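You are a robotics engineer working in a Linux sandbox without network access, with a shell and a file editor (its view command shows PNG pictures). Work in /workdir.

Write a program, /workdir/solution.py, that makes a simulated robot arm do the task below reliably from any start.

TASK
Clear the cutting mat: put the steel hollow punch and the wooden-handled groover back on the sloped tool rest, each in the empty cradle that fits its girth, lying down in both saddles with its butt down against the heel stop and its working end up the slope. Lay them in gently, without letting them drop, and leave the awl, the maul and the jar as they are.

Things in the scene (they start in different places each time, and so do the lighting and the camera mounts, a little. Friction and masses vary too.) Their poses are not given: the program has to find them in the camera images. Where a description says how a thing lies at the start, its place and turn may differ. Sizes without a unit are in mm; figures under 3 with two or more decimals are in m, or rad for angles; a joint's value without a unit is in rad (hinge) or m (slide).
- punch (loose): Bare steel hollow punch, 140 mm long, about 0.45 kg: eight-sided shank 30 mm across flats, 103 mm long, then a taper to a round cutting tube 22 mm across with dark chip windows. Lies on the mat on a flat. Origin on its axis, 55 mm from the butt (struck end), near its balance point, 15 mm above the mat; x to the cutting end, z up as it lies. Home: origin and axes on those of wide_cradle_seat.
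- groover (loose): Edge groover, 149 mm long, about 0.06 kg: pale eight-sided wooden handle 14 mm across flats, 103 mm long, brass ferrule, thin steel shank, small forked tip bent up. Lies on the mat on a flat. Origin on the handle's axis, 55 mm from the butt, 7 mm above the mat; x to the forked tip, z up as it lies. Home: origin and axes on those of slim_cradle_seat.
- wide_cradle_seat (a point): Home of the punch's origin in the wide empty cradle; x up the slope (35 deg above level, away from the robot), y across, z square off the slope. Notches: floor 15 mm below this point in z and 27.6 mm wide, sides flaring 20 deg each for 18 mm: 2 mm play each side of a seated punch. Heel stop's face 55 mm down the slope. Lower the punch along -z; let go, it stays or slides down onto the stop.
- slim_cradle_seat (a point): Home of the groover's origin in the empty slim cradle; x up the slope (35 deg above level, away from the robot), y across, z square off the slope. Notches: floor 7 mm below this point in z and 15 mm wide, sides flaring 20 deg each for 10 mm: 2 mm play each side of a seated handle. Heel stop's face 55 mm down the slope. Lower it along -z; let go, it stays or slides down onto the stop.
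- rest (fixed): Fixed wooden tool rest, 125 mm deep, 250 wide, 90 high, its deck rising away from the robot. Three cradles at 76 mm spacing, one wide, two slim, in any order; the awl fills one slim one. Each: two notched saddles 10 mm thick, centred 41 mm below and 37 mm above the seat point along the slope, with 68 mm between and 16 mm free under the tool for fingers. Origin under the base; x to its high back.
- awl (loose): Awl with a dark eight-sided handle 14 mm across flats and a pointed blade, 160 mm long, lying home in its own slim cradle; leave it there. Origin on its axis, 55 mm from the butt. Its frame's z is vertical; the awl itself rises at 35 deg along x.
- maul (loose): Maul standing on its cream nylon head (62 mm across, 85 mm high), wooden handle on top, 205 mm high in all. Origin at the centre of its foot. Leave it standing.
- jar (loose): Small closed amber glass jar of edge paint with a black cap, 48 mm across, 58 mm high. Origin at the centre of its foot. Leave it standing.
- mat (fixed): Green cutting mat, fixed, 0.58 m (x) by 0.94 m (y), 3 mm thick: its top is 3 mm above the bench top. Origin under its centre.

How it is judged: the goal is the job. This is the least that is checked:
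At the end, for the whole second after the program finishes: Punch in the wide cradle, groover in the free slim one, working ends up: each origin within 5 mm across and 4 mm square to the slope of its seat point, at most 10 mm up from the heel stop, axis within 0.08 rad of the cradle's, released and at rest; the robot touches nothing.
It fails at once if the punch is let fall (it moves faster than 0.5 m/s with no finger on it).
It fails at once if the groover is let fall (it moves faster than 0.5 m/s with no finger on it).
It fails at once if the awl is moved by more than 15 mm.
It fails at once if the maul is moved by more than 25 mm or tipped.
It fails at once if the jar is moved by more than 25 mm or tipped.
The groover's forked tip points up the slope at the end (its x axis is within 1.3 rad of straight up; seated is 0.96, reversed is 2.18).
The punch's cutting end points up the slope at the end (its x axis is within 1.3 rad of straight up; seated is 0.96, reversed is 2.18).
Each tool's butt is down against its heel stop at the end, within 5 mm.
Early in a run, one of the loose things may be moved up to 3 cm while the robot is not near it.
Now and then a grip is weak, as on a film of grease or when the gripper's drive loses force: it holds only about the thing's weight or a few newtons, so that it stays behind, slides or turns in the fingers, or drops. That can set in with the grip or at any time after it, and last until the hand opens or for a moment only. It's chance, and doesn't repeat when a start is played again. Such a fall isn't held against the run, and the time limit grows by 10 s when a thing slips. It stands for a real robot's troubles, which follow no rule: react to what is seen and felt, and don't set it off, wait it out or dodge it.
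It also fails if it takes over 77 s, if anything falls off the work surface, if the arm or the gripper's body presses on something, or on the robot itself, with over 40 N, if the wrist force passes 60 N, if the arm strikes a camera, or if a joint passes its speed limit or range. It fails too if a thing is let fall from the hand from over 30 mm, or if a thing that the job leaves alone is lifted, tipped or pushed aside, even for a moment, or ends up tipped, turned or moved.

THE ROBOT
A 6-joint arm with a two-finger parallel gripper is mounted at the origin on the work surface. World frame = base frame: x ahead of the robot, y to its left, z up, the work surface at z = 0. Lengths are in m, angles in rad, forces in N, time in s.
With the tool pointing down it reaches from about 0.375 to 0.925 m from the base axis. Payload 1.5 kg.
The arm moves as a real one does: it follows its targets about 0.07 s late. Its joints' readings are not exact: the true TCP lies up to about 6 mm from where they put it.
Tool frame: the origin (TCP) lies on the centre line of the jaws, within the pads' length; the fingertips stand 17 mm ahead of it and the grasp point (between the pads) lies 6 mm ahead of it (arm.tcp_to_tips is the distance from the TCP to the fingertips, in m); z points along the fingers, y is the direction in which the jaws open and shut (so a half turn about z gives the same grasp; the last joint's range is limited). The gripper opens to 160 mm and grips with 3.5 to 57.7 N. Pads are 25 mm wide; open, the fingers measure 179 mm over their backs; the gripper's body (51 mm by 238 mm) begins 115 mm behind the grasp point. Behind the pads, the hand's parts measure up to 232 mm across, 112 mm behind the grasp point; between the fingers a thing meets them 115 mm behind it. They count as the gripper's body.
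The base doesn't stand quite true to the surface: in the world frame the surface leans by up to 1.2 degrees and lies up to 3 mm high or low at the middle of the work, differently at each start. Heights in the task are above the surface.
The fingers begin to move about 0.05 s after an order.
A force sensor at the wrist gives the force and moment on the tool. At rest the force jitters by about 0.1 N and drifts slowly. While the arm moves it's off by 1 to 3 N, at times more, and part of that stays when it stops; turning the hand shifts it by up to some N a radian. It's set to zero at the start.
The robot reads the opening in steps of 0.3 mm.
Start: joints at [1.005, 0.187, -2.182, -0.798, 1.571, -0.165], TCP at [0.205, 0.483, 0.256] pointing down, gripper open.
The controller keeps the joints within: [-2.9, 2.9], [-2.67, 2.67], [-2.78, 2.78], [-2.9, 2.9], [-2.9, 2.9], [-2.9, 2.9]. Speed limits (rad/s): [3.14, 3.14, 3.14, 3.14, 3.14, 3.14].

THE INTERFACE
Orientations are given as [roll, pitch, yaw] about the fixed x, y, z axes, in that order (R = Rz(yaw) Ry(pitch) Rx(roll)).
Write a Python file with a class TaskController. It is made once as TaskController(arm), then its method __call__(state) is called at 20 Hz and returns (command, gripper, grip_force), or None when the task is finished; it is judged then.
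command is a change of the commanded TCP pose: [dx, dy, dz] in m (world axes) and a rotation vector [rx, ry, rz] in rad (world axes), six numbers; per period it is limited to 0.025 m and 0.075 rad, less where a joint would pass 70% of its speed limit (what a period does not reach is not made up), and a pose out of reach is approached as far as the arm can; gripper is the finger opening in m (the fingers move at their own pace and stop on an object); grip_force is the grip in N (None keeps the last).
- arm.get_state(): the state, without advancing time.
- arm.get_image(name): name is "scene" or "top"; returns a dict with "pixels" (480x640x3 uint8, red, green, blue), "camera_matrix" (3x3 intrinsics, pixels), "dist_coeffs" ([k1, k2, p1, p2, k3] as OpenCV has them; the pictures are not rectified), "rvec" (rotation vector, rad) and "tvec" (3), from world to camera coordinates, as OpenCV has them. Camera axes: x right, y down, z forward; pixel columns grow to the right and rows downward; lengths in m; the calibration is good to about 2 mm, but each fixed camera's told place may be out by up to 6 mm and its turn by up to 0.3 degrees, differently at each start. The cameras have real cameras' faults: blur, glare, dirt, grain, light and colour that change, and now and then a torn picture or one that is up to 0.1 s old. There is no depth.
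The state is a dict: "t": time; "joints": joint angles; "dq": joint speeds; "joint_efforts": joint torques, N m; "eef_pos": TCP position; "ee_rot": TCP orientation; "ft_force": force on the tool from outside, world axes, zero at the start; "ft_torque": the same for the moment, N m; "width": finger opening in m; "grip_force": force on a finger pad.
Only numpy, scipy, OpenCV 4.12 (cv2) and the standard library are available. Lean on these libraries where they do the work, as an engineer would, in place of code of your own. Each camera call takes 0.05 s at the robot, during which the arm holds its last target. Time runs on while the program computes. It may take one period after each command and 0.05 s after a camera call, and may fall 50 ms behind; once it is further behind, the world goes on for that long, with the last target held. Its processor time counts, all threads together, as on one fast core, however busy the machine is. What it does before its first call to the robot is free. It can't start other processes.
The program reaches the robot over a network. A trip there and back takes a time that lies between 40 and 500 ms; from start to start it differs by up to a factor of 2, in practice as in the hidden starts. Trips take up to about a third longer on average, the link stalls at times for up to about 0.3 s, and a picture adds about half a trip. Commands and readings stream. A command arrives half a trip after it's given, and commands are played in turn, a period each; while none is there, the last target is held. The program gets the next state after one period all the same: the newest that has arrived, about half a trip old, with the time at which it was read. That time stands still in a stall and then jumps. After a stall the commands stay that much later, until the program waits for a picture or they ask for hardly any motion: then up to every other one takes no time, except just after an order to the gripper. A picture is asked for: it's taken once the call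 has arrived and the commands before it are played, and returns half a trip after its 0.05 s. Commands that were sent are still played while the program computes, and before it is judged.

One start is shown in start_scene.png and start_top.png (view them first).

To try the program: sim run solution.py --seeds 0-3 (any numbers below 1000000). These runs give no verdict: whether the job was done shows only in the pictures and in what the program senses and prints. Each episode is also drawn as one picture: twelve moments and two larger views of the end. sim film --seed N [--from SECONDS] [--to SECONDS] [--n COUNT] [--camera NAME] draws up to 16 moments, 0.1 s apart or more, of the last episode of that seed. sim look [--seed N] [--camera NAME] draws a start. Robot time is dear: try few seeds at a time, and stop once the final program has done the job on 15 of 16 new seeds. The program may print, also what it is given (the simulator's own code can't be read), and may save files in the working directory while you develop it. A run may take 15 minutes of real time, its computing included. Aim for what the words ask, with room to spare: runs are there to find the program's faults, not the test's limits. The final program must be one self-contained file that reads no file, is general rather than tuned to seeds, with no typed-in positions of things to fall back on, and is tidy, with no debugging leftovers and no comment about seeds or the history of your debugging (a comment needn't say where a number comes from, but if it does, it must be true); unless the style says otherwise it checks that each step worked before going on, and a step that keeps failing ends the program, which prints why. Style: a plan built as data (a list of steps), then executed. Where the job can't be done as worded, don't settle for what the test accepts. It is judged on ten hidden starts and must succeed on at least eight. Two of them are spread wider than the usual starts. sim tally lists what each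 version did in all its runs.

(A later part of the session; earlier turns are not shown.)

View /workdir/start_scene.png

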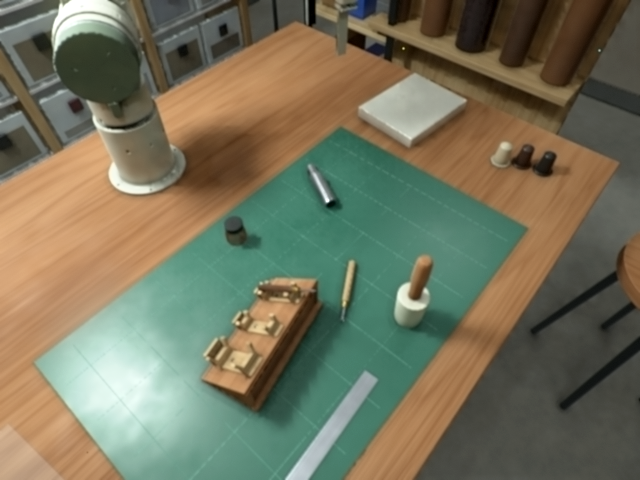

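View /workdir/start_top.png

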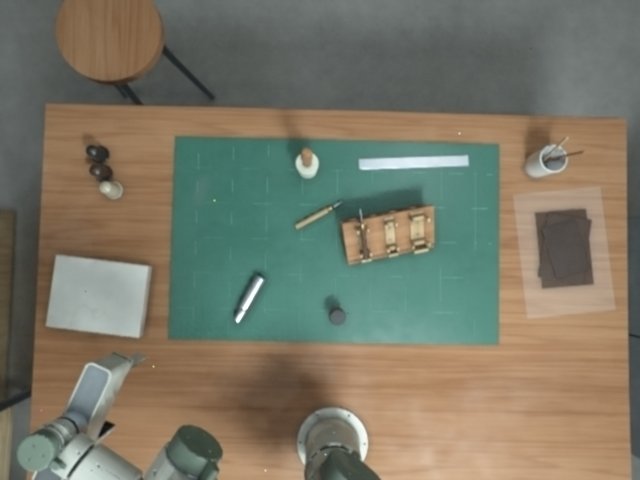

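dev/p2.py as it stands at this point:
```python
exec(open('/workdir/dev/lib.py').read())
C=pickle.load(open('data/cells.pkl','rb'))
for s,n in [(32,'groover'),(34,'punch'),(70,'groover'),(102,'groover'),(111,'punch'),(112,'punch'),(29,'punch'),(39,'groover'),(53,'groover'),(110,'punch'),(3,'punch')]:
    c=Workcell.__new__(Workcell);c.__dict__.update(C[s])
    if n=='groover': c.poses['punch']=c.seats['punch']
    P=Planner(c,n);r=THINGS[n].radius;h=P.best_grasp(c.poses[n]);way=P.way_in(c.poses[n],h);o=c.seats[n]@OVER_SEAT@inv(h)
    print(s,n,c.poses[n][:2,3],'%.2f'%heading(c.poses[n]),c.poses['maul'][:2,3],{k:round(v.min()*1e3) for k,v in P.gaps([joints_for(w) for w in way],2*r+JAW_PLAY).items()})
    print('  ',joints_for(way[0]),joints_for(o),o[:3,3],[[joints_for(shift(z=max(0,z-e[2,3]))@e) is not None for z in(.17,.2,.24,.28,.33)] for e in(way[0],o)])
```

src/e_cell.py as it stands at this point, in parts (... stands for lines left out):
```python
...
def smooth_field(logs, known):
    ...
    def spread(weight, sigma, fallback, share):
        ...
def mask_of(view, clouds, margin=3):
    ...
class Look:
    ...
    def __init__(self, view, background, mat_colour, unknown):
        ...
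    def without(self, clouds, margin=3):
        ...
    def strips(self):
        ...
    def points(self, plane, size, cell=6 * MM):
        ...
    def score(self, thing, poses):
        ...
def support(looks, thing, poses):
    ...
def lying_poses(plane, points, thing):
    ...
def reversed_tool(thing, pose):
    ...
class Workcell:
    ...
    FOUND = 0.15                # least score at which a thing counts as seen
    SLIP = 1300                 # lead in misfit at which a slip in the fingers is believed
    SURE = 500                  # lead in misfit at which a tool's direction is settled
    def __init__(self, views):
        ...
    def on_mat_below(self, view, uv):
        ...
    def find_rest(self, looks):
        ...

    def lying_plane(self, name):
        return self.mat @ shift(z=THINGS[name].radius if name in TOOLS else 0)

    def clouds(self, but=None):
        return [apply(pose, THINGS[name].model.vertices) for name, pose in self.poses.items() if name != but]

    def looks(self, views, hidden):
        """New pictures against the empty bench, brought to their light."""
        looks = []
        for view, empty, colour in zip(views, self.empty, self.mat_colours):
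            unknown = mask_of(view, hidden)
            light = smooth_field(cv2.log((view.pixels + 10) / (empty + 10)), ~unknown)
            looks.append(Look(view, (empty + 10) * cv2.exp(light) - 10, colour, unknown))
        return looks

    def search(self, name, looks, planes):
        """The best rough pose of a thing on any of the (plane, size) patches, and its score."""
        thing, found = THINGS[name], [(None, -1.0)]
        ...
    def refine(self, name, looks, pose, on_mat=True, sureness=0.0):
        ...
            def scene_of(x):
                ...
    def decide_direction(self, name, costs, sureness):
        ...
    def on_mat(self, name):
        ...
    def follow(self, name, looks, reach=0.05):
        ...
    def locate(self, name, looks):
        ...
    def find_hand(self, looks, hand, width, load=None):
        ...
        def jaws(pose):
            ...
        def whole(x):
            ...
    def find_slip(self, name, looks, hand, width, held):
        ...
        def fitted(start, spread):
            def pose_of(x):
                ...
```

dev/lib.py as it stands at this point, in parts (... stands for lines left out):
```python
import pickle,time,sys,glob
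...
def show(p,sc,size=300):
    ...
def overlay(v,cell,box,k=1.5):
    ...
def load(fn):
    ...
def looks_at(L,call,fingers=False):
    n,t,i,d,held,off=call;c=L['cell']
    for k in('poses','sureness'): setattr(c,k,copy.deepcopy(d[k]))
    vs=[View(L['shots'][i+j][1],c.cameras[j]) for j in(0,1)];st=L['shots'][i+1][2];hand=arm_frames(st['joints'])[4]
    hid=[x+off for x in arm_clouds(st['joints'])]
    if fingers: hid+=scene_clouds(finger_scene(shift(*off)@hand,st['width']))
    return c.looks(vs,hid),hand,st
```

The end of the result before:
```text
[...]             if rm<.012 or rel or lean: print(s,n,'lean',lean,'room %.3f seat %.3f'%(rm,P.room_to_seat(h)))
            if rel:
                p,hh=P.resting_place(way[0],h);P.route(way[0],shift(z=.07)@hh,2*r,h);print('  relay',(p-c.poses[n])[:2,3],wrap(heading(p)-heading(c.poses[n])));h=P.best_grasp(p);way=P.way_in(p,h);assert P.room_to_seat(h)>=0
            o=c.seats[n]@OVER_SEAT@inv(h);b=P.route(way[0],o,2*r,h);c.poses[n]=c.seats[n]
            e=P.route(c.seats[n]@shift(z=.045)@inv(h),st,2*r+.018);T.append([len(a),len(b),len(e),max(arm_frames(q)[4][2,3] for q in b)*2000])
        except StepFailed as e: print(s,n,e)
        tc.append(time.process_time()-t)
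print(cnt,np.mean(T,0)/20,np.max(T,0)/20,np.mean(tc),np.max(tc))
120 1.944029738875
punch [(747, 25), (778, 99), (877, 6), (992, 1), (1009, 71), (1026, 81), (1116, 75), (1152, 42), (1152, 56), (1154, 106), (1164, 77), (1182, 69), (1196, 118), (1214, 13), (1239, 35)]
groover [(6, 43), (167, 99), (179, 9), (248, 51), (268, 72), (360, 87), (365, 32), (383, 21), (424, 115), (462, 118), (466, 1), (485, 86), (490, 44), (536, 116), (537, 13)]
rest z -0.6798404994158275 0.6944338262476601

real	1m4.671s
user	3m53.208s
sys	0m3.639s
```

```bash
cd /workdir && export OPENBLAS_NUM_THREADS=1; cat > dev/tr.py <<'E'
exec(open('/workdir/dev/lib.py').read())
L=pickle.load(open(sys.argv[1],'rb'));a,b=map(float,sys.argv[2:4]);k=int(sys.argv[4]) if len(sys.argv)>4 else 1
np.set_printoptions(precision=1,suppress=True,linewidth=200)
S=[c for c in L['calls'] if c[3]][0][3]['seats']['groover'];R=S[:3,:3]
st=[s for s in L['states'] if a<=s['t']<=b];p0=st[-1]['eef_pos']
for s in st[::k]: print('%.2f'%s['t'],s['tag'],(s['eef_pos']-p0)@R*1e3,(s['target'][:3,3]-p0)@R*1e3,'F',s['ft_force']@R,'w %.1f g %.1f'%(s['width']*1e3,s['grip_force']))
E
python - <<'E'
import pickle,numpy as np
for n in (3,4,6,20):
    L=pickle.load(open(f'data/r{n}.pkl','rb'));print(n);print('\n'.join(L['events']))
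    s=L['states'];print(' '.join('%.0f:%.0f'%(x['t'],x['grip_force']) for x in s[::10] if x['grip_force']>.5))
E
```

```text
3
0.0-3.0 survey None (('punch', 'groover', 'awl'), ([ 539.6, -191. ]), {'maul': 0, 'groover': 1497, 'jar': 0, 'punch': 1760})
3.0-3.0 locate punch (([677. , 118.7,  18.3]), 2.01)
5.3-6.2 confirm punch (([677.1, 118.9,  18.3]), 2.01, 'lean 0.60 flip 0')
6.2-11.5 grip punch (([-0.1, -0. ,  4.5]), 29.9)
  ignored [ 2.6 -0.8 -0.1] [21. -0.  0.] [ 0.  0. -0.]
12.5-13.4 inspect punch ('off', ([-0.1, -0. ,  4.5]), 'slid', ([0., 0., 0.]), 'pitch 0.000', 'grip 49')
  ignored [ 4.1 -1.3 -1.4] [-1.4  0.   2.6] [ -0.  -29.9  -0. ]
16.4-17.9 inspect punch ('off', ([-0.1, -0. ,  4.5]), 'slid', ([0., 0., 0.]), 'pitch 0.000', 'grip 49')
17.9-27.8 seat punch (([-3.9,  1.1,  3.2]), [([-0.4,  1.5,  0.7]), ([-1.1, -0.6,  1.2]), ([1.3, 0.3, 1.7])])
30.8-31.8 check punch (([-4.1, -1.5,  3. ]), ([  0. , -37.3,  40.7]))
31.8-31.8 locate groover (([527.8, 328.3,   8.1]), -2.79)
33.6-34.5 confirm groover (([527.9, 328.3,   8.1]), -2.79, 'lean -0.00 flip 1')
34.5-38.1 grip groover (([-0.1, -0. ,  3.2]), 13.7)
39.1-40.0 inspect groover ('off', ([1.7, 1.6, 5.1]), 'slid', ([2.7, 0. , 0. ]), 'pitch 0.000', 'grip 35')
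43.9-45.1 inspect groover ('off', ([ 3. , -2.2,  6.5]), 'slid', ([1.1, 0. , 0. ]), 'pitch 0.000', 'grip 35')
45.1-51.5 seat groover (([ 1.8, -0.1,  3.9]), [([-1.5,  0.6,  1.7]), ([ 2.3, -0.4,  1.2])])
56.4-57.3 check groover (([ 3.9, -0.4,  1. ]), ([ -0. , -10.7,  -3. ]))
57.3-57.3 check punch (([-4.1, -1.6,  2.7]), ([ -0. , -37. ,  43.2]))
10:1 11:49 12:49 12:49 13:49 15:49 15:49 16:49 16:49 17:49 17:49 19:49 20:49 20:49 20:49 21:49 21:49 22:49 22:49 23:49 23:49 24:49 24:49 25:49 25:49 26:49 26:49 27:49 28:49 38:35 39:35 39:35 40:35 41:35 41:35 42:35 42:35 43:35 43:35 44:35 44:35 46:35 46:35 47:35 47:35 48:35 48:35 49:35 49:35 50:35 50:35 51:35 51:35 52:35
4
0.0-3.4 survey None (('groover', 'awl', 'punch'), ([ 614.3, -168.8]), {'maul': 0, 'groover': 1567, 'jar': 0, 'punch': 2511})
3.4-3.4 locate punch (([594.1, 143.4,  18.1]), -2.17)
6.6-7.9 confirm punch (([593.3, 143.4,  18.1]), -2.16, 'lean 0.00 flip 0')
7.9-12.8 grip punch (([0. , 0. , 1.1]), 29.9)
13.8-15.1 inspect punch ('off', ([-0.5, -2.5,  2.5]), 'slid', ([-1.3,  0. ,  0. ]), 'pitch 0.000', 'grip 50')
17.6-19.3 inspect punch ('off', ([ 3.4, -1.1,  2.8]), 'slid', ([-2.5,  0. ,  0. ]), 'pitch 0.000', 'grip 50')
19.3-28.9 seat punch (([-2.8, -0.1,  1.2]), [([-1.3,  0.4,  1.7]), ([ 2.1, -0.9, -1.8]), ([ 2.3, -0.9,  0.8])])
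32.5-33.6 check punch (([-2.6, -0.5, -3.3]), ([ 0. , -2.5, -4.8]))
33.6-33.6 locate groover (([516.2, 398.3,  10.1]), -2.97)
36.2-37.5 confirm groover (([517.1, 398.6,  10.1]), -2.97, 'lean 0.00 flip 0')
37.5-41.3 grip groover (([ 3.4, -1.1,  1.4]), 13.7)
42.3-43.4 inspect groover ('off', ([1.6, 2.2, 1.5]), 'slid', ([0.2, 0. , 0. ]), 'pitch 0.000', 'grip 35')
  ignored [ 1.9 -3.7 -0.8] [-17.3   0.    0. ] [0. 0. 0.]
47.3-48.9 inspect groover ('off', ([1.6, 2.2, 1.5]), 'slid', ([0., 0., 0.]), 'pitch 0.000', 'grip 35')
48.9-65.0 seat groover (([1.1, 1.5, 1.3]), [([-0.4,  1.5,  1.3]), ([-2.2, -0.8,  1.3]), ([-0.8,  1.5,  0.4]), ([-1.9, -0.7,  0.6]), ([-1. ,  1.1,  0.7]), ([-1.7, -0.9,  0.7]), ([-1.4,  1.5,  1.2]), ([ 2.2, -0.3,  0.7])])
68.3-69.4 check groover (([-0.9, -1.4, -1.9]), ([  0. , -16.1, -10.9]))
69.4-69.4 check punch (([-2.4, -0.4, -3.8]), ([  0. , -11.4,  -2.6]))
12:12 13:50 13:50 14:50 14:50 16:50 16:50 17:50 17:50 18:50 18:50 20:50 20:50 21:50 21:50 22:50 22:50 23:50 23:50 24:50 24:50 25:50 25:50 26:50 26:50 27:50 27:50 28:50 28:50 29:50 40:11 41:35 42:35 42:35 44:35 44:35 45:35 45:35 46:35 46:35 47:35 47:35 48:35 48:35 50:35 50:35 51:35 51:35 52:35 52:35 53:35 53:35 54:35 54:35 55:35 55:35 56:35 56:35 57:35 57:35 58:35 58:35 59:35 59:35 60:35 60:35 61:35 61:35 62:35 62:35 63:35 63:35 64:35 64:35 65:35 65:35
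6
0.0-3.1 survey None (('groover', 'punch', 'awl'), ([ 581.8, -183.9]), {'maul': 0, 'groover': 1730, 'jar': 0, 'punch': 937})
3.1-3.1 locate punch (([389.3, 219.8,  22. ]), 2.61)
5.1-6.0 confirm punch (([389.5, 219.8,  22. ]), 2.61, 'lean 0.00 flip 0')
6.0-10.8 grip punch (([ 0. , -0. ,  0.5]), 29.9)
11.8-12.8 inspect punch ('off', ([-2.8,  4.8, -1.1]), 'slid', ([1.7, 0. , 0. ]), 'pitch 0.000', 'grip 50')
  ignored [ 9.7 -7.7 -0.1] [ 4.6 -0.   9.6] [ 0.  10.4  0. ]
16.2-17.4 inspect punch ('off', ([-2.8,  4.8, -1.1]), 'slid', ([0., 0., 0.]), 'pitch 0.000', 'grip 50')
  ignored [13.2 -7.9 -5.1] [ 4.5  0.  11.8] [ -0.  -27.8  -0. ]
22.1-22.8 inspect punch ('off', ([-2.8,  4.8, -1.1]), 'slid', ([0., 0., 0.]), 'pitch 0.000', 'grip 50')
  ignored [13.5 -7.8 -5.9] [ 3.3  0.  12.9] [ -0.  -16.6  -0. ]
28.1-28.9 inspect punch ('off', ([-2.8,  4.8, -1.1]), 'slid', ([0., 0., 0.]), 'pitch 0.000', 'grip 50')
  ignored [11.8 -7.7 -2.9] [5.1 0.  7.6] [ -0.  -62.3   0. ]
33.9-34.7 inspect punch ('off', ([-2.8,  4.8, -1.1]), 'slid', ([0., 0., 0.]), 'pitch 0.000', 'grip 50')
38.8-46.9 lay_down punch 
11:50 11:50 12:50 14:50 14:50 15:50 15:50 16:50 16:50 17:50 19:50 20:50 20:50 21:50 21:50 22:50 22:50 25:50 26:50 26:50 27:50 27:50 28:50 28:50 31:50 31:50 32:50 32:50 33:50 33:50 34:50 36:50 37:50 37:50 38:50 38:50 39:50 39:50 40:50 40:50 41:50 41:50 42:50 42:50 43:50 43:50 44:50 44:50 45:50 45:50 46:50
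20
0.0-3.3 survey None (('groover', 'punch', 'awl'), ([ 556.9, -177.1]), {'maul': 0, 'groover': 1260, 'jar': 0, 'punch': 3205})
3.3-3.3 locate punch (([607.5, 246. ,  16.8]), -0.41)
5.2-6.2 confirm punch (([608.3, 247.1,  16.8]), -0.42, 'lean 0.00 flip 0')
6.2-11.3 grip punch (([-0. ,  0.1,  3.5]), 29.9)
12.3-13.2 inspect punch ('off', ([4. , 0. , 4.3]), 'slid', ([-5.6,  0. ,  0. ]), 'pitch 0.000', 'grip 49')
  ignored [ 1.4 -5.5 -0.9] [-10.   0.   0.] [0. 0. 0.]
16.0-17.5 inspect punch ('off', ([4. , 0. , 4.3]), 'slid', ([0., 0., 0.]), 'pitch 0.000', 'grip 49')
21.2-22.0 inspect punch ('off', ([ 5. , -5.2,  4. ]), 'slid', ([-7.8,  0. ,  0. ]), 'pitch 0.000', 'grip 49')
22.0-28.9 lay_down punch 
32.1-33.1 locate punch (([ 424.3, -350.8,   28.1]), 0.03)
36.8-38.0 confirm punch (([ 424.3, -350.8,   28.1]), 0.03, 'lean 0.00 flip 0')
38.0-42.6 grip punch (([ 5.1, -5.2,  8.3]), 29.6)
43.6-44.8 inspect punch ('off', ([ 5. , -5.6,  6.9]), 'slid', ([-1.7,  0. ,  0. ]), 'pitch 0.000', 'grip 50')
46.9-48.0 inspect punch ('off', ([ 4.8, -5.6,  4.6]), 'slid', ([-3.7,  0. ,  0. ]), 'pitch 0.000', 'grip 50')
48.0-56.8 seat punch (([-5.3, -0.1,  2.5]), [([-1.4,  0.4,  1.3]), ([ 2.5, -0.3,  1.3])])
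60.9-61.8 check punch (([-0.9, -0.2,  1.5]), ([ 0. , 40. ,  3.5]))
61.8-61.8 locate groover (([647.7, 111. ,  11.4]), 0.05)
64.1-65.9 confirm groover (([636.1, 110.4,  11.3]), 0.04, 'lean 0.45 flip 0')
65.9-69.6 grip groover (([ 4.8, -5.6,  4.6]), 13.4)
70.1-70.1 lay_down groover 
72.5-73.5 locate groover (([647.7, 114.4,  11.4]), 0.02)
11:49 12:49 12:49 13:49 14:49 15:49 15:49 16:49 16:49 17:49 18:49 19:49 19:49 20:49 20:49 21:49 21:49 23:49 23:49 24:49 24:49 25:49 25:49 26:49 26:49 27:49 27:49 28:49 43:50 43:50 44:50 45:50 46:50 46:50 47:50 47:50 49:50 49:50 50:50 50:50 51:50 51:50 52:50 52:50 53:50 53:50 54:50 54:50 55:50 55:50 56:50 56:50 57:50 69:2 69:1 70:35
```

```bash
cd /workdir && export OPENBLAS_NUM_THREADS=1; python dev/tr.py data/r4.pkl 49.5 56.5; echo; python dev/tr.py data/r20.pkl 68 71;echo; python dev/tr.py data/r3.pkl 7 12 2
```

```text
49.55 seat [-0.5 -0.5 48.5] [-0.1 -0.6 33. ] F [-2.2  4.  -1.7] w 13.7 g 35.0
49.58 seat [-0.5 -0.4 48.1] [-0.1 -0.6 29.1] F [-2.3  4.1 -1.7] w 13.7 g 35.0
49.64 seat [-0.1 -0.4 46.1] [-0.1 -0.6 25.2] F [-2.1  3.7 -1.6] w 13.7 g 35.0
49.70 seat [ 0.3 -0.4 43.2] [-0.2 -0.6 21.7] F [-1.9  3.9 -1.2] w 13.7 g 35.0
49.75 seat [ 0.4 -0.3 39.7] [-0.2 -0.6 18.7] F [-2.1  4.1 -1.3] w 13.7 g 35.0
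49.80 seat [ 0.2 -0.4 35.6] [-0.2 -0.6 16.5] F [-2.2  4.5 -1.4] w 13.7 g 35.0
49.84 seat [-0.  -0.4 32. ] [-0.2 -0.6 15.1] F [-2.7  3.8 -1.3] w 13.7 g 35.0
49.90 seat [-0.2 -0.4 27.2] [-0.2 -0.6 14.4] F [-2.8  4.2 -1.4] w 13.7 g 35.0
49.94 seat [-0.4 -0.4 23.9] [-0.2 -0.6 14.1] F [-2.2  3.8 -1.8] w 13.7 g 35.0
49.98 seat [-0.4 -0.5 21.5] [-0.2 -0.6 14. ] F [-2.3  3.7 -1.4] w 13.7 g 35.0
50.04 seat [-0.6 -0.5 17.6] [-0.2 -0.6 14. ] F [-2.4  3.5 -1.9] w 13.7 g 35.0
50.08 seat [-0.6 -0.5 16.1] [-0.2 -0.6 14. ] F [-2.3  3.7 -2. ] w 13.7 g 35.0
50.14 seat [-0.5 -0.5 14.4] [-0.2 -0.6 14. ] F [-2.5  3.7 -2.3] w 13.7 g 35.0
50.19 seat [-0.4 -0.5 13.9] [-0.2 -0.6 14. ] F [-2.4  3.9 -1.9] w 13.7 g 35.0
50.25 seat [-0.2 -0.5 14. ] [-0.2 -0.6 14. ] F [-2.3  3.8 -1.7] w 13.7 g 35.0
50.30 seat [-0.2 -0.5 14. ] [-0.2 -0.6 14. ] F [-2.3  4.  -1.5] w 13.7 g 35.0
50.35 seat [-0.3 -0.5 13.9] [-0.2 -0.6 13.1] F [-2.6  4.  -1.8] w 13.7 g 35.0
50.40 seat [-0.2 -0.5 14. ] [-0.2 -0.6 12.2] F [-2.5  4.  -1.8] w 13.7 g 35.0
50.43 seat [-0.2 -0.5 14. ] [-0.2 -0.6 11.3] F [-2.3  4.  -1.7] w 13.7 g 35.0
50.50 seat [-0.3 -0.5 13.9] [-0.2 -0.6 10.4] F [-2.4  4.  -1.8] w 13.7 g 35.0
50.55 seat [-0.2 -0.5 14. ] [-0.2 -0.6  9.5] F [-2.4  4.  -1.7] w 13.7 g 35.0
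50.59 seat [-0.1 -0.5 13.9] [-0.2 -0.6  8.6] F [-2.7  4.  -1.6] w 13.7 g 35.0
50.65 seat [ 0.5 -0.5 13.4] [-0.2 -0.6  7.7] F [-2.2  4.  -1.7] w 13.7 g 35.0
50.70 seat [ 0.6 -0.6 12.4] [-0.2 -0.6  7.7] F [-2.4  3.8 -1.6] w 13.7 g 35.0
50.75 seat [ 0.5 -0.5 11.3] [-0.2 -0.6  7.7] F [-2.3  3.7 -1.8] w 13.7 g 35.0
50.80 seat [ 0.4 -0.5 10.3] [-0.2 -0.6  7.7] F [-2.5  4.  -1.6] w 13.7 g 35.0
50.83 seat [ 0.2 -0.5  9.6] [-0.2 -0.6  7.5] F [-2.2  3.9 -1.7] w 13.7 g 35.0
50.89 seat [ 0.1 -0.5  8.5] [-0.2 -0.6  7.3] F [-2.2  4.1 -1.9] w 13.7 g 35.0
50.92 seat [ 0.  -0.5  7.9] [-0.2 -0.6  7.1] F [-2.2  4.1 -2.1] w 13.7 g 35.0
50.99 seat [-0.2 -0.5  7.5] [-0.2 -0.6  6.8] F [-2.3  4.1 -2. ] w 13.7 g 35.0
51.04 seat [-0.1 -0.5  7.6] [-0.2 -0.6  6.6] F [-2.   3.9 -1.7] w 13.7 g 35.0
51.09 seat [-0.1 -0.5  7.5] [-0.2 -0.6  6.4] F [-2.1  4.1 -1.8] w 13.7 g 35.0
51.14 seat [-0.1 -0.5  7.5] [-0.2 -0.6  6.2] F [-2.3  3.9 -1.9] w 13.7 g 35.0
51.20 seat [ 0.1 -0.5  7.3] [-0.2 -0.6  5.9] F [-2.1  4.1 -1.8] w 13.7 g 35.0
51.23 seat [ 0.1 -0.5  7.2] [-0.2 -0.6  5.7] F [-2.2  4.3 -1.9] w 13.7 g 35.0
51.30 seat [ 0.1 -0.6  6.9] [-0.2 -0.6  5.5] F [-2.3  4.3 -1.8] w 13.7 g 35.0
51.35 seat [ 0.1 -0.6  6.6] [-0.2 -0.6  5.3] F [-2.2  4.1 -1.7] w 13.7 g 35.0
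51.40 seat [ 0.  -0.5  6.3] [-0.2 -0.6  5. ] F [-2.2  4.1 -1.6] w 13.7 g 35.0
51.45 seat [ 0.  -0.5  6.1] [-0.2 -0.6  4.8] F [-2.3  4.2 -1.9] w 13.7 g 35.0
51.50 seat [-0.  -0.4  5.9] [-0.2 -0.6  4.6] F [-2.2  4.1 -1.5] w 13.7 g 35.0
51.55 seat [-0.  -0.5  5.6] [-0.2 -0.6  4.4] F [-2.2  4.1 -1.6] w 13.7 g 35.0
51.60 seat [-0.  -0.4  5.4] [-0.2 -0.6  4.1] F [-2.2  4.  -1.7] w 13.7 g 35.0
51.64 seat [-0.  -0.5  5.2] [-0.2 -0.6  3.9] F [-2.2  4.  -1.7] w 13.7 g 35.0
51.70 seat [-0.  -0.5  4.9] [-0.2 -0.6  3.7] F [-2.4  4.  -1.7] w 13.7 g 35.0
51.75 seat [-0.  -0.5  4.7] [-0.2 -0.6  3.5] F [-2.2  4.  -1.7] w 13.7 g 35.0
51.79 seat [-0.  -0.5  4.5] [-0.2 -0.6  3.2] F [-2.2  4.  -1.7] w 13.7 g 35.0
51.84 seat [-0.  -0.5  4.3] [-0.2 -0.6  3. ] F [-2.1  3.9 -1.6] w 13.7 g 35.0
51.90 seat [-0.  -0.5  4. ] [-0.2 -0.6  2.8] F [-2.1  4.  -1.6] w 13.7 g 35.0
51.95 seat [-0.  -0.5  3.8] [-0.2 -0.6  2.6] F [-2.1  4.3 -1.6] w 13.7 g 35.0
52.00 seat [-0.  -0.5  3.6] [-0.2 -0.6  2.3] F [-2.2  4.1 -1.6] w 13.7 g 35.0
52.05 seat [-0.  -0.5  3.4] [-0.2 -0.6  2.1] F [-2.   4.1 -1.7] w 13.7 g 35.0
52.09 seat [-0.  -0.5  3.2] [-0.2 -0.6  1.9] F [-2.2  4.  -1.6] w 13.7 g 35.0
52.14 seat [-0.  -0.5  2.9] [-0.2 -0.6  1.7] F [-2.3  4.1 -1.6] w 13.7 g 35.0
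52.19 seat [-0.  -0.5  2.7] [-0.2 -0.6  1.4] F [-2.1  4.  -1.7] w 13.7 g 35.0
52.25 seat [-0.  -0.5  2.5] [-0.2 -0.6  1.2] F [-2.2  4.1 -1.6] w 13.7 g 35.0
52.30 seat [-0.  -0.4  2.2] [-0.2 -0.6  1. ] F [-2.1  4.1 -1.5] w 13.7 g 35.0
52.34 seat [-0.  -0.4  2.1] [-0.2 -0.6  0.8] F [-2.3  4.2 -1.4] w 13.7 g 35.0
52.39 seat [-0.  -0.3  1.8] [-0.2 -0.6  0.5] F [-2.2  4.2 -1.4] w 13.7 g 35.0
52.45 seat [-0.  -0.3  1.6] [-0.2 -0.6  0.3] F [-2.3  4.5 -1.2] w 13.7 g 35.0
52.48 seat [-0.  -0.2  1.4] [-0.2 -0.6  0.1] F [-2.3  4.6 -1.2] w 13.7 g 35.0
52.55 seat [ 0.  -0.2  1.1] [-0.2 -0.6 -0.1] F [-2.3  4.6 -1.1] w 13.7 g 35.0
52.59 seat [-0.  -0.2  1. ] [-0.2 -0.6 -0.4] F [-2.3  4.8 -1. ] w 13.7 g 35.0
52.65 seat [ 0.  -0.1  0.7] [-0.2 -0.6 -0.6] F [-2.1  5.  -0.9] w 13.7 g 35.0
52.70 seat [ 0.  -0.1  0.5] [-0.2 -0.6 -0.8] F [-2.2  5.2 -0.8] w 13.7 g 35.0
52.74 seat [ 0.  -0.   0.3] [-0.2 -0.6 -1. ] F [-2.3  5.3 -0.7] w 13.7 g 35.0
52.79 seat [0.  0.  0.1] [-0.2 -0.6 -1.3] F [-2.1  5.5 -0.4] w 13.7 g 35.0
52.84 seat [ 0.   0.1 -0.1] [-0.2 -0.6  0.3] F [-2.2  5.9  0.3] w 13.7 g 35.0
52.88 seat [ 0.1  0.1 -0.2] [-0.2 -0.6  0.3] F [-2.5  6.   0.9] w 13.7 g 35.0
52.92 seat [ 0.1  0.1 -0.4] [-0.2 -0.6  0.3] F [-2.7  6.2  1.7] w 13.7 g 35.0
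53.00 seat [ 0.1  0.1 -0.6] [-0.2 -0.6  0.3] F [-3.   6.5  3.5] w 13.7 g 35.0
53.05 seat [ 0.1  0.2 -0.7] [-0.2 -0.6  0.3] F [-3.3  6.6  4.7] w 13.7 g 35.0
53.09 seat [ 0.1  0.2 -0.7] [-0.2 -0.6  0.3] F [-2.6  6.7  3.4] w 13.7 g 35.0
53.14 seat [ 0.1  0.1 -0.4] [-0.2 -0.6  0.3] F [-2.2  6.7  1.5] w 13.7 g 35.0
53.17 seat [ 0.1  0.1 -0.3] [-0.2 -0.6  0.3] F [-1.9  6.6  0.8] w 13.7 g 35.0
53.24 seat [ 0.   0.1 -0.2] [-0.2 -0.6  0.3] F [-1.8  6.7  0.3] w 13.7 g 35.0
53.27 seat [ 0.   0.  -0.2] [-0.2 -0.6  0.3] F [-1.7  6.8  0.1] w 13.7 g 35.0
53.33 seat [ 0.   0.  -0.1] [-0.2  0.7  0.3] F [-1.6  6.8 -0.3] w 13.7 g 35.0
53.40 seat [-0.   0.  -0.1] [-0.2  0.7  0.3] F [-1.5  6.8 -0.4] w 13.7 g 35.0
53.44 seat [-0. -0. -0.] [-0.2  0.7  0.3] F [-1.4  6.8 -0.6] w 13.7 g 35.0
53.50 seat [-0.1 -0.   0. ] [-0.2  0.7  0.3] F [-1.5  6.8 -0.8] w 13.7 g 35.0
53.54 seat [-0.1 -0.   0.1] [-0.2  0.7  0.3] F [-1.5  6.9 -0.9] w 13.7 g 35.0
53.60 seat [-0.1 -0.   0.1] [-0.2  0.7  0.3] F [-1.4  7.  -1. ] w 13.7 g 35.0
53.65 seat [-0.2  0.   0.1] [-0.2  0.7  0.3] F [-1.5  6.2 -1.1] w 13.7 g 35.0
53.69 seat [-0.2  0.1  0.1] [-0.2  0.7  0.3] F [-2.   5.7 -1. ] w 13.7 g 35.0
53.75 seat [-0.2  0.   0.1] [-0.2  0.7  0.3] F [-2.2  6.  -0.9] w 13.7 g 35.0
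53.80 seat [-0.2  0.   0.1] [-0.2  0.7  0. ] F [-2.   6.  -1.1] w 13.7 g 35.0
53.85 seat [-0.2  0.   0.1] [-0.2  0.7 -0.2] F [-2.1  5.9 -1. ] w 13.7 g 35.0
53.90 seat [-0.2  0.   0.1] [-0.2  0.7 -0.4] F [-2.1  5.8 -1. ] w 13.7 g 35.0
53.95 seat [-0.2  0.1  0.1] [-0.2  0.7 -0.6] F [-2.1  5.7 -1.1] w 13.7 g 35.0
54.00 seat [-0.2  0.1  0.1] [-0.2  0.7 -0.9] F [-2.2  5.4 -1.2] w 13.7 g 35.0
54.05 seat [-0.2  0.1  0.1] [-0.2  0.7 -1.1] F [-2.2  5.2 -1.2] w 13.7 g 35.0
54.10 seat [-0.2  0.1  0.1] [-0.2  0.7 -1.3] F [-2.2  5.  -1.1] w 13.7 g 35.0
54.13 seat [-0.2  0.2  0.1] [-0.2  0.7 -1.5] F [-2.3  4.9 -1.1] w 13.7 g 35.0
54.19 seat [-0.1  0.3  0.1] [-0.2  0.7 -1.8] F [-2.6  4.8 -1.3] w 13.7 g 35.0
54.25 seat [ 0.1  0.3 -0.2] [-0.2  0.7 -2. ] F [-2.6  4.8 -0.1] w 13.7 g 35.0
54.30 seat [ 0.1  0.3 -0.4] [-0.2  0.7 -0. ] F [-3.   4.5  1.1] w 13.7 g 35.0
54.35 seat [ 0.1  0.3 -0.6] [-0.2  0.7 -0. ] F [-3.3  4.6  2.5] w 13.7 g 35.0
54.38 seat [ 0.2  0.4 -0.8] [-0.2  0.7 -0. ] F [-3.7  4.4  4. ] w 13.7 g 35.0
54.45 seat [ 0.2  0.4 -0.8] [-0.2  0.7 -0. ] F [-5.   4.2  9. ] w 13.7 g 35.0
54.49 seat [ 0.3  0.4 -0.8] [-0.2  0.7 -0. ] F [-5.5  4.3 11.4] w 13.7 g 35.0
54.53 seat [ 0.3  0.4 -0.8] [-0.2  0.7 -0. ] F [-4.4  4.2  9.6] w 13.7 g 35.0
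54.59 seat [ 0.3  0.4 -0.6] [-0.2  0.7 -0. ] F [-2.1  3.9  1.7] w 13.7 g 35.0
54.65 seat [ 0.3  0.5 -0.4] [-0.2  0.7 -0. ] F [-1.9  3.9  1.1] w 13.7 g 35.0
54.68 seat [ 0.2  0.5 -0.4] [-0.2  0.7 -0. ] F [-1.9  4.   0.9] w 13.7 g 35.0
54.75 seat [ 0.2  0.5 -0.3] [-0.2  0.7 -0. ] F [-1.6  4.   0.9] w 13.7 g 35.0
54.79 seat [ 0.1  0.5 -0.3] [-0.2 -0.6 -0. ] F [-1.8  3.9  0.8] w 13.7 g 35.0
54.85 seat [ 0.   0.6 -0.3] [-0.2 -0.6 -0. ] F [-1.9  3.9  0.8] w 13.7 g 35.0
54.90 seat [-0.   0.6 -0.3] [-0.2 -0.6 -0. ] F [-1.9  3.8  0.6] w 13.7 g 35.0
54.94 seat [-0.1  0.7 -0.3] [-0.2 -0.6 -0. ] F [-1.9  3.8  0.4] w 13.7 g 35.0
54.99 seat [-0.1  0.7 -0.2] [-0.2 -0.6 -0. ] F [-1.9  3.8  0.3] w 13.7 g 35.0
55.04 seat [-0.1  0.8 -0.2] [-0.2 -0.6 -0. ] F [-2.2  4.  -0.2] w 13.7 g 35.0
55.10 seat [-0.2  0.7 -0.2] [-0.2 -0.6 -0. ] F [-2.   4.5 -0.1] w 13.7 g 35.0
55.15 seat [-0.3  0.4 -0.2] [-0.2 -0.6 -0. ] F [-2.2  4.5 -0.2] w 13.7 g 35.0
55.18 seat [-0.3  0.4 -0.2] [-0.2 -0.6 -0. ] F [-2.4  4.5 -0.4] w 13.7 g 35.0
55.23 seat [-0.3  0.4 -0.2] [-0.2 -0.6 -0.3] F [-2.3  4.5 -0.3] w 13.7 g 35.0
55.29 seat [-0.3  0.3 -0.2] [-0.2 -0.6 -0.5] F [-2.3  4.7 -0.3] w 13.7 g 35.0
55.35 seat [-0.3  0.3 -0.2] [-0.2 -0.6 -0.7] F [-2.4  4.9 -0.3] w 13.7 g 35.0
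55.39 seat [-0.3  0.3 -0.2] [-0.2 -0.6 -0.9] F [-2.5  5.  -0.2] w 13.7 g 35.0
55.45 seat [-0.3  0.2 -0.2] [-0.2 -0.6 -1.2] F [-2.6  5.2 -0.4] w 13.7 g 35.0
55.49 seat [-0.3  0.2 -0.2] [-0.2 -0.6 -1.4] F [-2.5  5.2 -0.4] w 13.7 g 35.0
55.55 seat [-0.3  0.2 -0.2] [-0.2 -0.6 -1.6] F [-2.5  5.4 -0.4] w 13.7 g 35.0
55.60 seat [-0.3  0.2 -0.2] [-0.2 -0.6 -1.8] F [-2.7  5.5 -0.1] w 13.7 g 35.0
55.65 seat [-0.2  0.1 -0.3] [-0.2 -0.6  0.1] F [-3.   5.9  0.6] w 13.7 g 35.0
55.70 seat [-0.   0.2 -0.5] [-0.2 -0.6  0.1] F [-3.3  6.   1.7] w 13.7 g 35.0
55.73 seat [ 0.   0.2 -0.6] [-0.2 -0.6  0.1] F [-3.5  6.2  2.7] w 13.7 g 35.0
55.80 seat [ 0.2  0.2 -0.8] [-0.2 -0.6  0.1] F [-4.5  6.4  6.5] w 13.7 g 35.0
55.85 seat [ 0.2  0.2 -0.8] [-0.2 -0.6  0.1] F [-5.5  6.6 10. ] w 13.7 g 35.0
55.90 seat [ 0.1  0.2 -0.8] [-0.2 -0.6  0.1] F [-3.   6.3  4.2] w 13.7 g 35.0
55.95 seat [ 0.1  0.1 -0.4] [-0.2 -0.6  0.1] F [-2.4  6.2  1.4] w 13.7 g 35.0
55.99 seat [ 0.1  0.1 -0.3] [-0.2 -0.6  0.1] F [-2.5  6.4  0.4] w 13.7 g 35.0
56.04 seat [ 0.1  0.1 -0.2] [-0.2 -0.6  0.1] F [-2.2  6.5  0.4] w 13.7 g 35.0
56.09 seat [ 0.1  0.1 -0.3] [-0.2 -0.6  0.1] F [-2.2  6.7  0.3] w 13.7 g 35.0
56.13 seat [ 0.1  0.1 -0.2] [-0.2  0.7  0.1] F [-2.   6.7  0.2] w 13.7 g 35.0
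56.20 seat [ 0.1  0.  -0.2] [-0.2  0.7  0.1] F [-1.7  6.9  0. ] w 13.7 g 35.0
56.24 seat [ 0.1  0.  -0.2] [-0.2  0.7  0.1] F [-1.7  7.2 -0.2] w 13.7 g 35.0
56.30 seat [ 0.   0.  -0.1] [-0.2  0.7  0.1] F [-1.8  7.3 -0.3] w 13.7 g 35.0
56.30 seat [ 0.   0.  -0.1] [-0.2  0.7  0.1] F [-1.8  7.3 -0.3] w 13.7 g 35.0
56.30 seat [ 0.   0.  -0.1] [-0.2  0.7  0.1] F [-1.8  7.3 -0.3] w 13.7 g 35.0
56.30 seat [ 0.   0.  -0.1] [-0.2  0.7  0.1] F [-1.8  7.3 -0.3] w 13.7 g 35.0
56.50 seat [0. 0. 0.] [-0.2  0.7  0.1] F [-1.7  7.  -0.9] w 13.7 g 35.0

68.03 grip [-36.9   0.8 -58.7] [-38.4   0.8 -60.3] F [ 2.9 -1.6 -4.8] w 46.0 g 0.0
68.07 grip [-37.2   0.8 -59. ] [-38.6   0.8 -60.5] F [ 3.2 -1.7 -4.8] w 46.0 g 0.0
68.12 grip [-37.4   0.8 -59.4] [-38.8   0.8 -60.8] F [ 3.1 -1.6 -4.7] w 46.0 g 0.0
68.17 grip [-37.7   0.8 -59.7] [-39.    0.8 -61.1] F [ 3.1 -1.7 -4.6] w 46.0 g 0.0
68.22 grip [-37.9   0.8 -60. ] [-39.2   0.8 -61.4] F [ 3.1 -1.6 -4.7] w 46.0 g 0.0
68.27 grip [-38.1   0.8 -60.3] [-39.4   0.8 -61.7] F [ 3.3 -1.7 -4.8] w 46.0 g 0.0
68.32 grip [-38.3   0.8 -60.6] [-39.6   0.8 -62. ] F [ 3.3 -1.7 -4.6] w 46.0 g 0.0
68.36 grip [-38.4   0.8 -60.8] [-39.8   0.8 -62.3] F [ 3.4 -1.6 -4.5] w 46.0 g 0.0
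68.42 grip [-38.7   0.9 -61.2] [-40.    0.8 -62.5] F [ 3.3 -1.8 -4.7] w 46.0 g 0.0
68.46 grip [-38.9   0.9 -61.4] [-40.2   0.8 -62.8] F [ 3.3 -1.6 -4.6] w 46.0 g 0.0
68.52 grip [-39.1   0.8 -61.7] [-40.4   0.8 -63.1] F [ 3.4 -1.8 -4.5] w 46.0 g 0.1
68.56 grip [-39.2   0.9 -61.9] [-39.2   0.8 -61.4] F [ 4.  -1.8 -2.7] w 46.0 g 1.1
68.62 grip [-39.2   0.9 -62. ] [-39.2   0.8 -61.4] F [ 4.4 -2.1  0.2] w 46.0 g 2.3
68.67 grip [-39.2   0.9 -62.2] [-39.2   0.8 -61.4] F [ 5.1 -2.2  3.1] w 46.0 g 3.7
68.72 grip [-39.3   0.9 -62.3] [-39.2   0.8 -61.4] F [ 5.8 -2.5  6.4] w 46.0 g 5.2
68.77 grip [-39.3   0.9 -62.3] [-39.2   0.8 -61.4] F [ 5.8 -2.4  6.2] w 46.0 g 5.2
68.82 grip [-39.2   0.9 -62.1] [-39.2   0.8 -61.4] F [ 3.9 -2.2  0.5] w 46.0 g 2.3
68.87 grip [-39.1   0.9 -62. ] [-39.2   0.8 -61.4] F [ 3.1 -1.9 -2.3] w 46.0 g 0.9
68.92 grip [-39.1   0.9 -62. ] [-39.2   0.8 -61.4] F [ 3.8 -1.9 -1.9] w 46.0 g 1.4
68.97 grip [-39.1   0.9 -62. ] [-39.2   0.8 -61.4] F [ 3.5 -1.8 -2.4] w 46.0 g 1.0
69.01 grip [-39.2   0.9 -62. ] [-39.2   0.8 -61.4] F [ 3.7 -1.9 -2.5] w 46.0 g 1.1
69.08 grip [-39.2   0.9 -61.9] [-38.7   0.8 -60.7] F [ 3.9 -1.9 -2.7] w 46.0 g 1.0
69.12 grip [-39.2   0.9 -61.9] [-38.7   0.8 -60.7] F [ 3.6 -1.8 -3.3] w 46.0 g 0.7
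69.17 grip [-39.2   0.8 -61.9] [-38.7   0.8 -60.7] F [ 3.7 -1.6 -3.6] w 46.0 g 0.5
69.22 grip [-39.1   0.8 -61.8] [-38.7   0.8 -60.7] F [ 3.6 -1.6 -4. ] w 46.0 g 0.3
69.26 grip [-39.1   0.8 -61.7] [-38.7   0.8 -60.7] F [ 3.4 -1.6 -4.4] w 46.0 g 0.2
69.32 grip [-39.3   0.8 -61.2] [-38.7   0.8 -60.7] F [ 2.9 -1.6 -4.6] w 45.8 g 0.0
69.38 grip [-38.7   0.8 -60.9] [-38.7   0.8 -60.7] F [ 3.3 -1.7 -4.8] w 39.1 g 0.0
69.42 grip [-38.4   0.9 -60.8] [-38.7   0.8 -60.7] F [ 3.5 -1.6 -4.7] w 30.4 g 0.0
69.47 grip [-38.5   0.8 -60.7] [-38.7   0.8 -60.7] F [ 3.2 -1.9 -4.8] w 22.3 g 0.0
69.53 grip [-38.6   0.8 -60.7] [-38.7   0.8 -60.7] F [ 3.2 -1.4 -4.6] w 13.4 g 35.0
69.57 grip [-38.5   0.8 -60.7] [-38.7   0.8 -60.7] F [ 3.1 -1.9 -5.1] w 13.4 g 35.0
69.62 lift [-38.6   0.8 -60.7] [-38.6   0.8 -60.5] F [ 3.2 -1.9 -5.2] w 13.4 g 35.0
69.67 lift [-38.7   0.8 -60.7] [-38.1   0.8 -59.8] F [ 3.2 -1.7 -5.2] w 13.4 g 35.0
69.72 lift [-38.6   0.8 -60.7] [-36.8   0.8 -58. ] F [ 3.1 -1.9 -4.9] w 13.4 g 26.2
69.76 lift [-38.6   0.8 -60.7] [-34.5   0.8 -54.8] F [ 3.3 -1.8 -5.2] w 14.0 g 6.6
69.82 lift [-38.6   0.8 -60.7] [-31.    0.8 -49.9] F [ 3.2 -1.8 -5.2] w 14.0 g 4.2
69.86 lift [-38.7   0.8 -60.6] [-26.4   0.8 -43.6] F [ 3.1 -1.7 -5.4] w 14.0 g 4.0
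69.92 lift [-38.9   0.7 -60. ] [-21.1   0.7 -36.2] F [ 2.7 -1.7 -5.8] w 14.0 g 4.0
69.96 lift [-38.7   0.7 -58.8] [-15.5   0.7 -28.2] F [ 2.3 -1.4 -6. ] w 14.0 g 4.0
70.03 lift [-36.8   0.6 -54.8] [ -9.7   0.6 -20. ] F [ 1.7 -1.8 -6.1] w 14.0 g 4.0
70.07 lift [-34.3   0.5 -50.8] [ -3.9   0.5 -11.9] F [ 1.9 -1.1 -6.3] w 13.7 g 4.0
70.12 park [-29.9   0.4 -44.5] [ -3.9   0.5 -11.9] F [ 2.  -2.2 -5.8] w 9.8 g 0.0
70.17 park [-23.7   0.3 -37. ] [ -3.9   0.5 -11.9] F [ 1.5 -1.4 -5.2] w 3.3 g 0.0
70.22 park [-16.4   0.2 -28.9] [ -3.9   0.5 -11.9] F [ 2.9 -1.5 -5. ] w 1.1 g 0.0
70.28 park [ -8.3   0.  -19. ] [ -3.9   0.5 -11.9] F [ 3.3 -2.4 -4.3] w 0.6 g 0.0
70.32 park [ -2.6  -0.1 -12.7] [ -3.9   0.5 -11.9] F [ 2.8 -1.9 -1.8] w 0.8 g 0.0
70.37 park [ 4.4  0.2 -9.5] [ -3.9   0.5 -11.9] F [ 7.1 -1.4 -0.7] w 6.1 g 0.0
70.42 park [ 3.8  0.1 -9.8] [ -3.9   0.5 -11.9] F [ 5.7 -1.6 -3.9] w 16.2 g 0.0
70.47 park [ -0.9  -0.3 -10.6] [ -3.9   0.5 -11.9] F [ 1.9 -2.1 -5.5] w 24.0 g 0.0
70.50 park [ -4.   -0.3 -11.2] [ -3.9   0.5 -11.9] F [ 1.4 -2.  -5.7] w 27.9 g 0.0
70.57 park [ -6.2   0.1 -12.1] [ -3.6   0.5 -11.6] F [ 2.4 -1.4 -5.2] w 31.0 g 0.0
70.62 park [ -5.9   0.  -12.3] [ -2.4   0.4 -10. ] F [ 3.3 -1.8 -5. ] w 31.5 g 0.0
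70.67 park [ -5.8  -0.1 -12.2] [ 0.6  0.4 -6.1] F [ 3.3 -1.9 -4.7] w 31.8 g 0.0
70.72 park [ -5.8   0.  -12.3] [6.  0.3 1. ] F [ 3.2 -1.8 -5. ] w 32.1 g 0.0
70.77 park [ -5.8   0.2 -12.3] [13.8  0.6 11.4] F [ 3.1 -1.7 -5.1] w 32.1 g 0.0
70.82 park [ -5.4   0.3 -12.3] [22.6  2.4 24.5] F [ 3.3 -1.7 -5.1] w 32.1 g 0.0
70.85 park [ -5.2   0.3 -11.9] [30.7  7.2 38.7] F [ 3.2 -1.6 -5.8] w 32.1 g 0.0
70.92 park [-4.1  0.1 -7. ] [36.6 15.7 52.2] F [ 1.3 -2.  -7.1] w 32.1 g 0.0
70.97 park [0. 0. 0.] [39.2 28.5 63.9] F [ 0.7 -1.2 -7.6] w 32.1 g 0.0

7.03 grip [48.7 -0.  61.8] [29.5 -0.  35.3] F [-1.1 -0.5 -0.9] w 61.9 g 0.0
7.12 grip [39.2 -0.1 49.3] [20.8 -0.1 23.3] F [-1.4  0.2 -1.2] w 61.9 g 0.0
7.22 grip [30.5 -0.2 37.1] [13.4 -0.1 12.9] F [-1.   0.2 -0.6] w 61.9 g 0.0
7.32 grip [22.4 -0.2 25.9] [ 9.  -0.1  6.8] F [-1.5 -0.   0. ] w 61.9 g 0.0
7.42 grip [13.  -0.3 13.6] [ 7.7 -0.1  5. ] F [-1.3  0.7 -1.1] w 61.9 g 0.0
7.53 grip [ 8.5 -0.6  9.8] [ 7.6 -0.1  4.9] F [-3.4 -0.5 -1. ] w 61.9 g 0.0
7.63 grip [11.1  0.1  7. ] [ 7.6 -0.1  4.9] F [-0.6  0.5 -0.3] w 61.9 g 0.0
7.73 grip [ 7.1 -0.2  4.5] [ 7.6 -0.1  4.9] F [-2.2 -0.1 -0.7] w 61.9 g 0.0
7.83 grip [ 8.4 -0.1  4.8] [ 7.6 -0.1  4.9] F [-0.9 -0.2  0.4] w 61.9 g 0.0
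7.92 grip [ 7.8 -0.1  4.7] [ 7.6 -0.1  4.9] F [-1.9 -0.  -0.3] w 61.9 g 0.0
8.03 grip [ 8.4 -0.1  4.8] [ 7.2 -0.1  4.3] F [-1.  -0.1 -0. ] w 61.9 g 0.0
8.12 grip [ 8.  -0.1  4.7] [ 6.8 -0.1  3.7] F [-1.6 -0.1 -0.3] w 61.9 g 0.0
8.23 grip [ 8.3 -0.2  4.8] [ 6.4 -0.1  3.1] F [-1.3  0.  -0.2] w 61.9 g 0.0
8.33 grip [ 7.7 -0.1  4.4] [ 6.  -0.1  2.6] F [-1.2  0.  -0.2] w 61.9 g 0.0
8.43 grip [ 7.  -0.2  3.7] [ 5.6 -0.1  2. ] F [-1.3 -0.3 -0.2] w 61.9 g 0.0
8.53 grip [ 6.4 -0.2  2.9] [ 5.2 -0.1  1.4] F [-1.4  0.1 -0.3] w 61.9 g 0.0
8.62 grip [ 6.  -0.2  2.3] [ 4.8 -0.1  0.8] F [-1.3  0.2 -0.3] w 61.9 g 0.0
8.73 grip [ 5.6 -0.1  1.6] [ 4.4 -0.1  0.3] F [-1.5  0.3 -0.3] w 61.9 g 0.0
8.82 grip [ 5.2 -0.2  1.1] [ 4.  -0.1 -0.3] F [-1.6  0.2 -0.1] w 61.9 g 0.0
8.93 grip [ 4.8 -0.1  0.4] [ 3.6 -0.1 -0.9] F [-1.3  0.1 -0.2] w 61.9 g 0.0
9.03 grip [ 4.4 -0.2 -0.1] [ 3.2 -0.1 -1.5] F [-1.2  0.2 -0.3] w 61.9 g 0.0
9.12 grip [ 4.  -0.1 -0.7] [ 2.8 -0.1 -2. ] F [-1.3  0.1 -0.3] w 61.9 g 0.0
9.23 grip [ 3.6 -0.1 -1.3] [ 2.4 -0.1 -2.6] F [-1.4  0.2 -0.2] w 61.9 g 0.0
9.33 grip [ 3.2 -0.1 -1.9] [ 2.  -0.1 -3.2] F [-1.4 -0.  -0. ] w 61.9 g 0.0
9.42 grip [ 2.8 -0.1 -2.3] [ 1.6 -0.1 -3.8] F [-1.6  0.2  0. ] w 61.9 g 0.0
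9.53 grip [ 2.4 -0.1 -3. ] [ 1.2 -0.1 -4.3] F [-1.3 -0.   0. ] w 61.9 g 0.0
9.63 grip [ 1.9 -0.1 -3.6] [ 0.8 -0.1 -4.9] F [-1.3  0.2  0. ] w 61.9 g 0.0
9.73 grip [ 1.6 -0.1 -4.2] [ 0.4 -0.1 -5.5] F [-1.2 -0.  -0.1] w 61.9 g 0.0
9.82 grip [ 1.2 -0.1 -4.6] [-0.  -0.1 -6. ] F [-1.2  0.1 -0.2] w 61.9 g 0.0
9.93 grip [ 0.8 -0.1 -5.3] [-0.4 -0.1 -6.6] F [-1.1  0.1 -0.1] w 61.9 g 0.0
10.03 grip [ 0.4 -0.1 -5.9] [-0.8 -0.1 -7.2] F [-1.4  0.3 -0.1] w 61.9 g 0.0
10.13 grip [-0.  -0.1 -6.5] [-1.2 -0.1 -7.8] F [-1.3  0.1  0.1] w 61.9 g 0.0
10.22 grip [-0.4 -0.1 -7. ] [-1.6 -0.1 -8.3] F [-1.1  0.1 -0.1] w 61.9 g 0.0
10.32 grip [-0.8 -0.1 -7.6] [-2.  -0.1 -8.9] F [-1.5 -0.  -0.1] w 61.9 g 0.0
10.43 grip [-1.2 -0.1 -8.2] [-2.4 -0.1 -9.5] F [-1.6  0.3  0.3] w 61.9 g 0.3
10.53 grip [-1.2 -0.1 -8.4] [-1.3 -0.1 -7.8] F [-1.4  0.9  3.5] w 61.9 g 1.5
10.62 grip [-1.2 -0.2 -8.7] [-1.3 -0.1 -7.8] F [-1.4  1.8  7.9] w 61.9 g 3.4
10.72 grip [-1.1 -0.1 -8.5] [-1.3 -0.1 -7.8] F [-2.3  0.3  2.6] w 61.9 g 1.0
10.82 grip [-0.5  0.1 -8.3] [-1.3 -0.1 -7.8] F [-1.2  0.2  0.3] w 61.9 g 0.0
10.93 grip [-0.9  0.1 -8.3] [-1.3 -0.1 -7.8] F [-1.   0.4  0.2] w 61.9 g 0.1
11.03 grip [-1.1  0.  -8.2] [-0.7 -0.1 -7.1] F [-1.   0.1 -0. ] w 61.9 g 0.1
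11.08 grip [-1.1  0.  -8.1] [-0.7 -0.1 -7.1] F [-1.1  0.3 -0.3] w 61.9 g 0.1
11.23 grip [-1.2 -0.  -7.5] [-0.7 -0.1 -7.1] F [-1.7 -0.   0.2] w 60.5 g 0.0
11.33 grip [-0.3 -0.  -7. ] [-0.7 -0.1 -7.1] F [-1.3  0.1 -0.1] w 44.9 g 0.0
11.43 grip [-0.6  0.  -7.1] [-0.7 -0.1 -7.1] F [-1.6 -0.4 -1.2] w 29.9 g 49.2
11.52 lift [-0.6  0.  -7.1] [-0.6 -0.1 -6.9] F [-1.7  0.3 -0.7] w 29.9 g 49.2
11.62 lift [-0.6  0.  -7.1] [ 1.2 -0.1 -4.4] F [-1.7  0.5 -0.5] w 29.9 g 49.2
11.72 lift [-0.6  0.  -7.1] [ 7.1 -0.1  3.7] F [-1.7  0.6 -0.6] w 29.9 g 49.2
11.83 lift [-0.9 -0.  -6.8] [17.  -0.  17.5] F [-2.2  0.1 -3.2] w 29.9 g 49.2
11.93 lift [-2.1  0.  -3.6] [28.5  0.  33.5] F [-5.9  0.3 -6.6] w 29.9 g 49.2
```

```bash
cd /workdir && export OPENBLAS_NUM_THREADS=1; python - <<'E'
import re
p='src/e_cell.py';s=open(p).read()
s=s.replace('''    def looks(self, views, hidden):
        """New pictures against the empty bench, brought to their light."""
        looks = []
        for view, empty, colour in zip(views, self.empty, self.mat_colours):
            unknown = mask_of(view, hidden)
            light = smooth_field(cv2.log((view.pixels + 10) / (empty + 10)), ~unknown)
''','''    def looks(self, views, arm, hand):
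        """New pictures against the empty bench, brought to their light; the arm is left out."""
        looks = []
        for view, empty, colour in zip(views, self.empty, self.mat_colours):
            unknown = mask_of(view, arm)
            light = smooth_field(cv2.log((view.pixels + 10) / (empty + 10)), ~unknown & ~mask_of(view, hand))
''')
open(p,'w').write(s)
p='dev/lib.py';s=open(p).read()
s=s.replace("return c.looks(vs,hid),hand,st","return c.looks(vs,hid,scene_clouds(body_scene(shift(*off)@hand)+finger_scene(shift(*off)@hand,st['width']))),hand,st")
open(p,'w').write(s)
E
python dev/inhand.py n data/r3.pkl data/r4.pkl data/r6.pkl data/r20.pkl
```

```text
data/r3.pkl
  confirm [0.25 1.92 3.05] 0.31s
    slide [-1.65  1.36  1.38]
  punch 13.3 off [0.25 1.92 4.55] slid [-5.87  0.   -0.54] pitch 0.184 [1352, -0.01] 0.52s
  punch 17.8 off [ 1.94 -2.3   6.46] slid [0. 0. 0.] pitch 0.000 [37, 0.0] 0.88s   TRUTH ERR [-2.87 -1.28  3.61]
  confirm [ 3.18 -1.13  7.52] 0.12s
    slide [ 3.3  -2.26 -4.69]
  groover 40.0 off [ 3.18 -1.13  3.17] slid [0. 0. 0.] pitch 0.000 [78, 0.01] 0.17s
  groover 45.1 off [ 1.39 -1.76  4.76] slid [0. 0. 0.] pitch 0.000 [754, 0.04] 0.55s   TRUTH ERR [-1.07  0.34  3.44]
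data/r4.pkl
  confirm [0.73 1.68 1.04] 0.21s
    slide [ 2.11  0.02 -0.27]
  punch 15.0 off [0.73 1.68 1.06] slid [0. 0. 0.] pitch 0.000 [42, -0.0] 0.37s
  punch 19.2 off [-1.64 -0.23 -0.3 ] slid [0. 0. 0.] pitch 0.000 [-3, -0.0] 1.20s   TRUTH ERR [-2.86 -0.29  1.46]
  confirm [1.44 1.35 2.88] 0.17s
    slide [-1.03  2.98 -1.74]
  groover 43.3 off [1.44 1.35 1.44] slid [0. 0. 0.] pitch 0.000 [42, 0.05] 0.27s
  groover 48.8 off [-0.57  0.08  1.19] slid [0. 0. 0.] pitch 0.000 [47, -0.0] 0.63s   TRUTH ERR [-1.76 -0.95  1.99]
data/r6.pkl
  confirm [0.64 1.65 0.08] 0.26s
    slide [-0.03  2.04  0.21]
  punch 12.8 off [0.64 1.65 0.53] slid [0. 0. 0.] pitch 0.000 [672, 0.02] 0.27s
  punch 17.4 off [ 2.27 -1.54  2.28] slid [0. 0. 0.] pitch 0.000 [255, 0.02] 1.32s
  punch 22.8 off [ 2.6  -1.73  2.9 ] slid [0. 0. 0.] pitch 0.000 [302, -0.02] 1.28s
  punch 28.8 off [ 2.59 -1.71  2.93] slid [0. 0. 0.] pitch 0.000 [423, -0.01] 0.98s
  punch 34.6 off [ 2.41 -1.79  2.8 ] slid [0. 0. 0.] pitch 0.000 [149, -0.02] 1.03s
data/r20.pkl
  confirm [ 2.43 -0.66  2.08] 0.18s
    slide [-2.88 -0.63  1.13]
  punch 13.2 off [ 2.43 -0.66  3.5 ] slid [0. 0. 0.] pitch 0.000 [647, 0.02] 0.38s
  punch 17.4 off [ 1.39 -4.07  2.91] slid [0. 0. 0.] pitch 0.000 [863, -0.03] 1.08s
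  punch 21.9 off [ 1.62 -4.08  3.55] slid [0. 0. 0.] pitch 0.000 [536, 0.02] 0.65s
  confirm [ 0.95 -5.56  5.33] 0.19s
    slide [3.59 0.66 2.42]
  punch 44.7 off [ 1.1  -5.96  6.04] slid [0. 0. 0.] pitch 0.000 [165, -0.0] 1.15s
  punch 47.9 off [ 2.21 -4.27  4.04] slid [0. 0. 0.] pitch 0.000 [654, 0.04] 1.34s   TRUTH ERR [1.21 1.2  3.77]
  confirm [ 2.48 -2.88  6.98] 0.33s
    slide [ 1.99 -2.81 -2.49]
```

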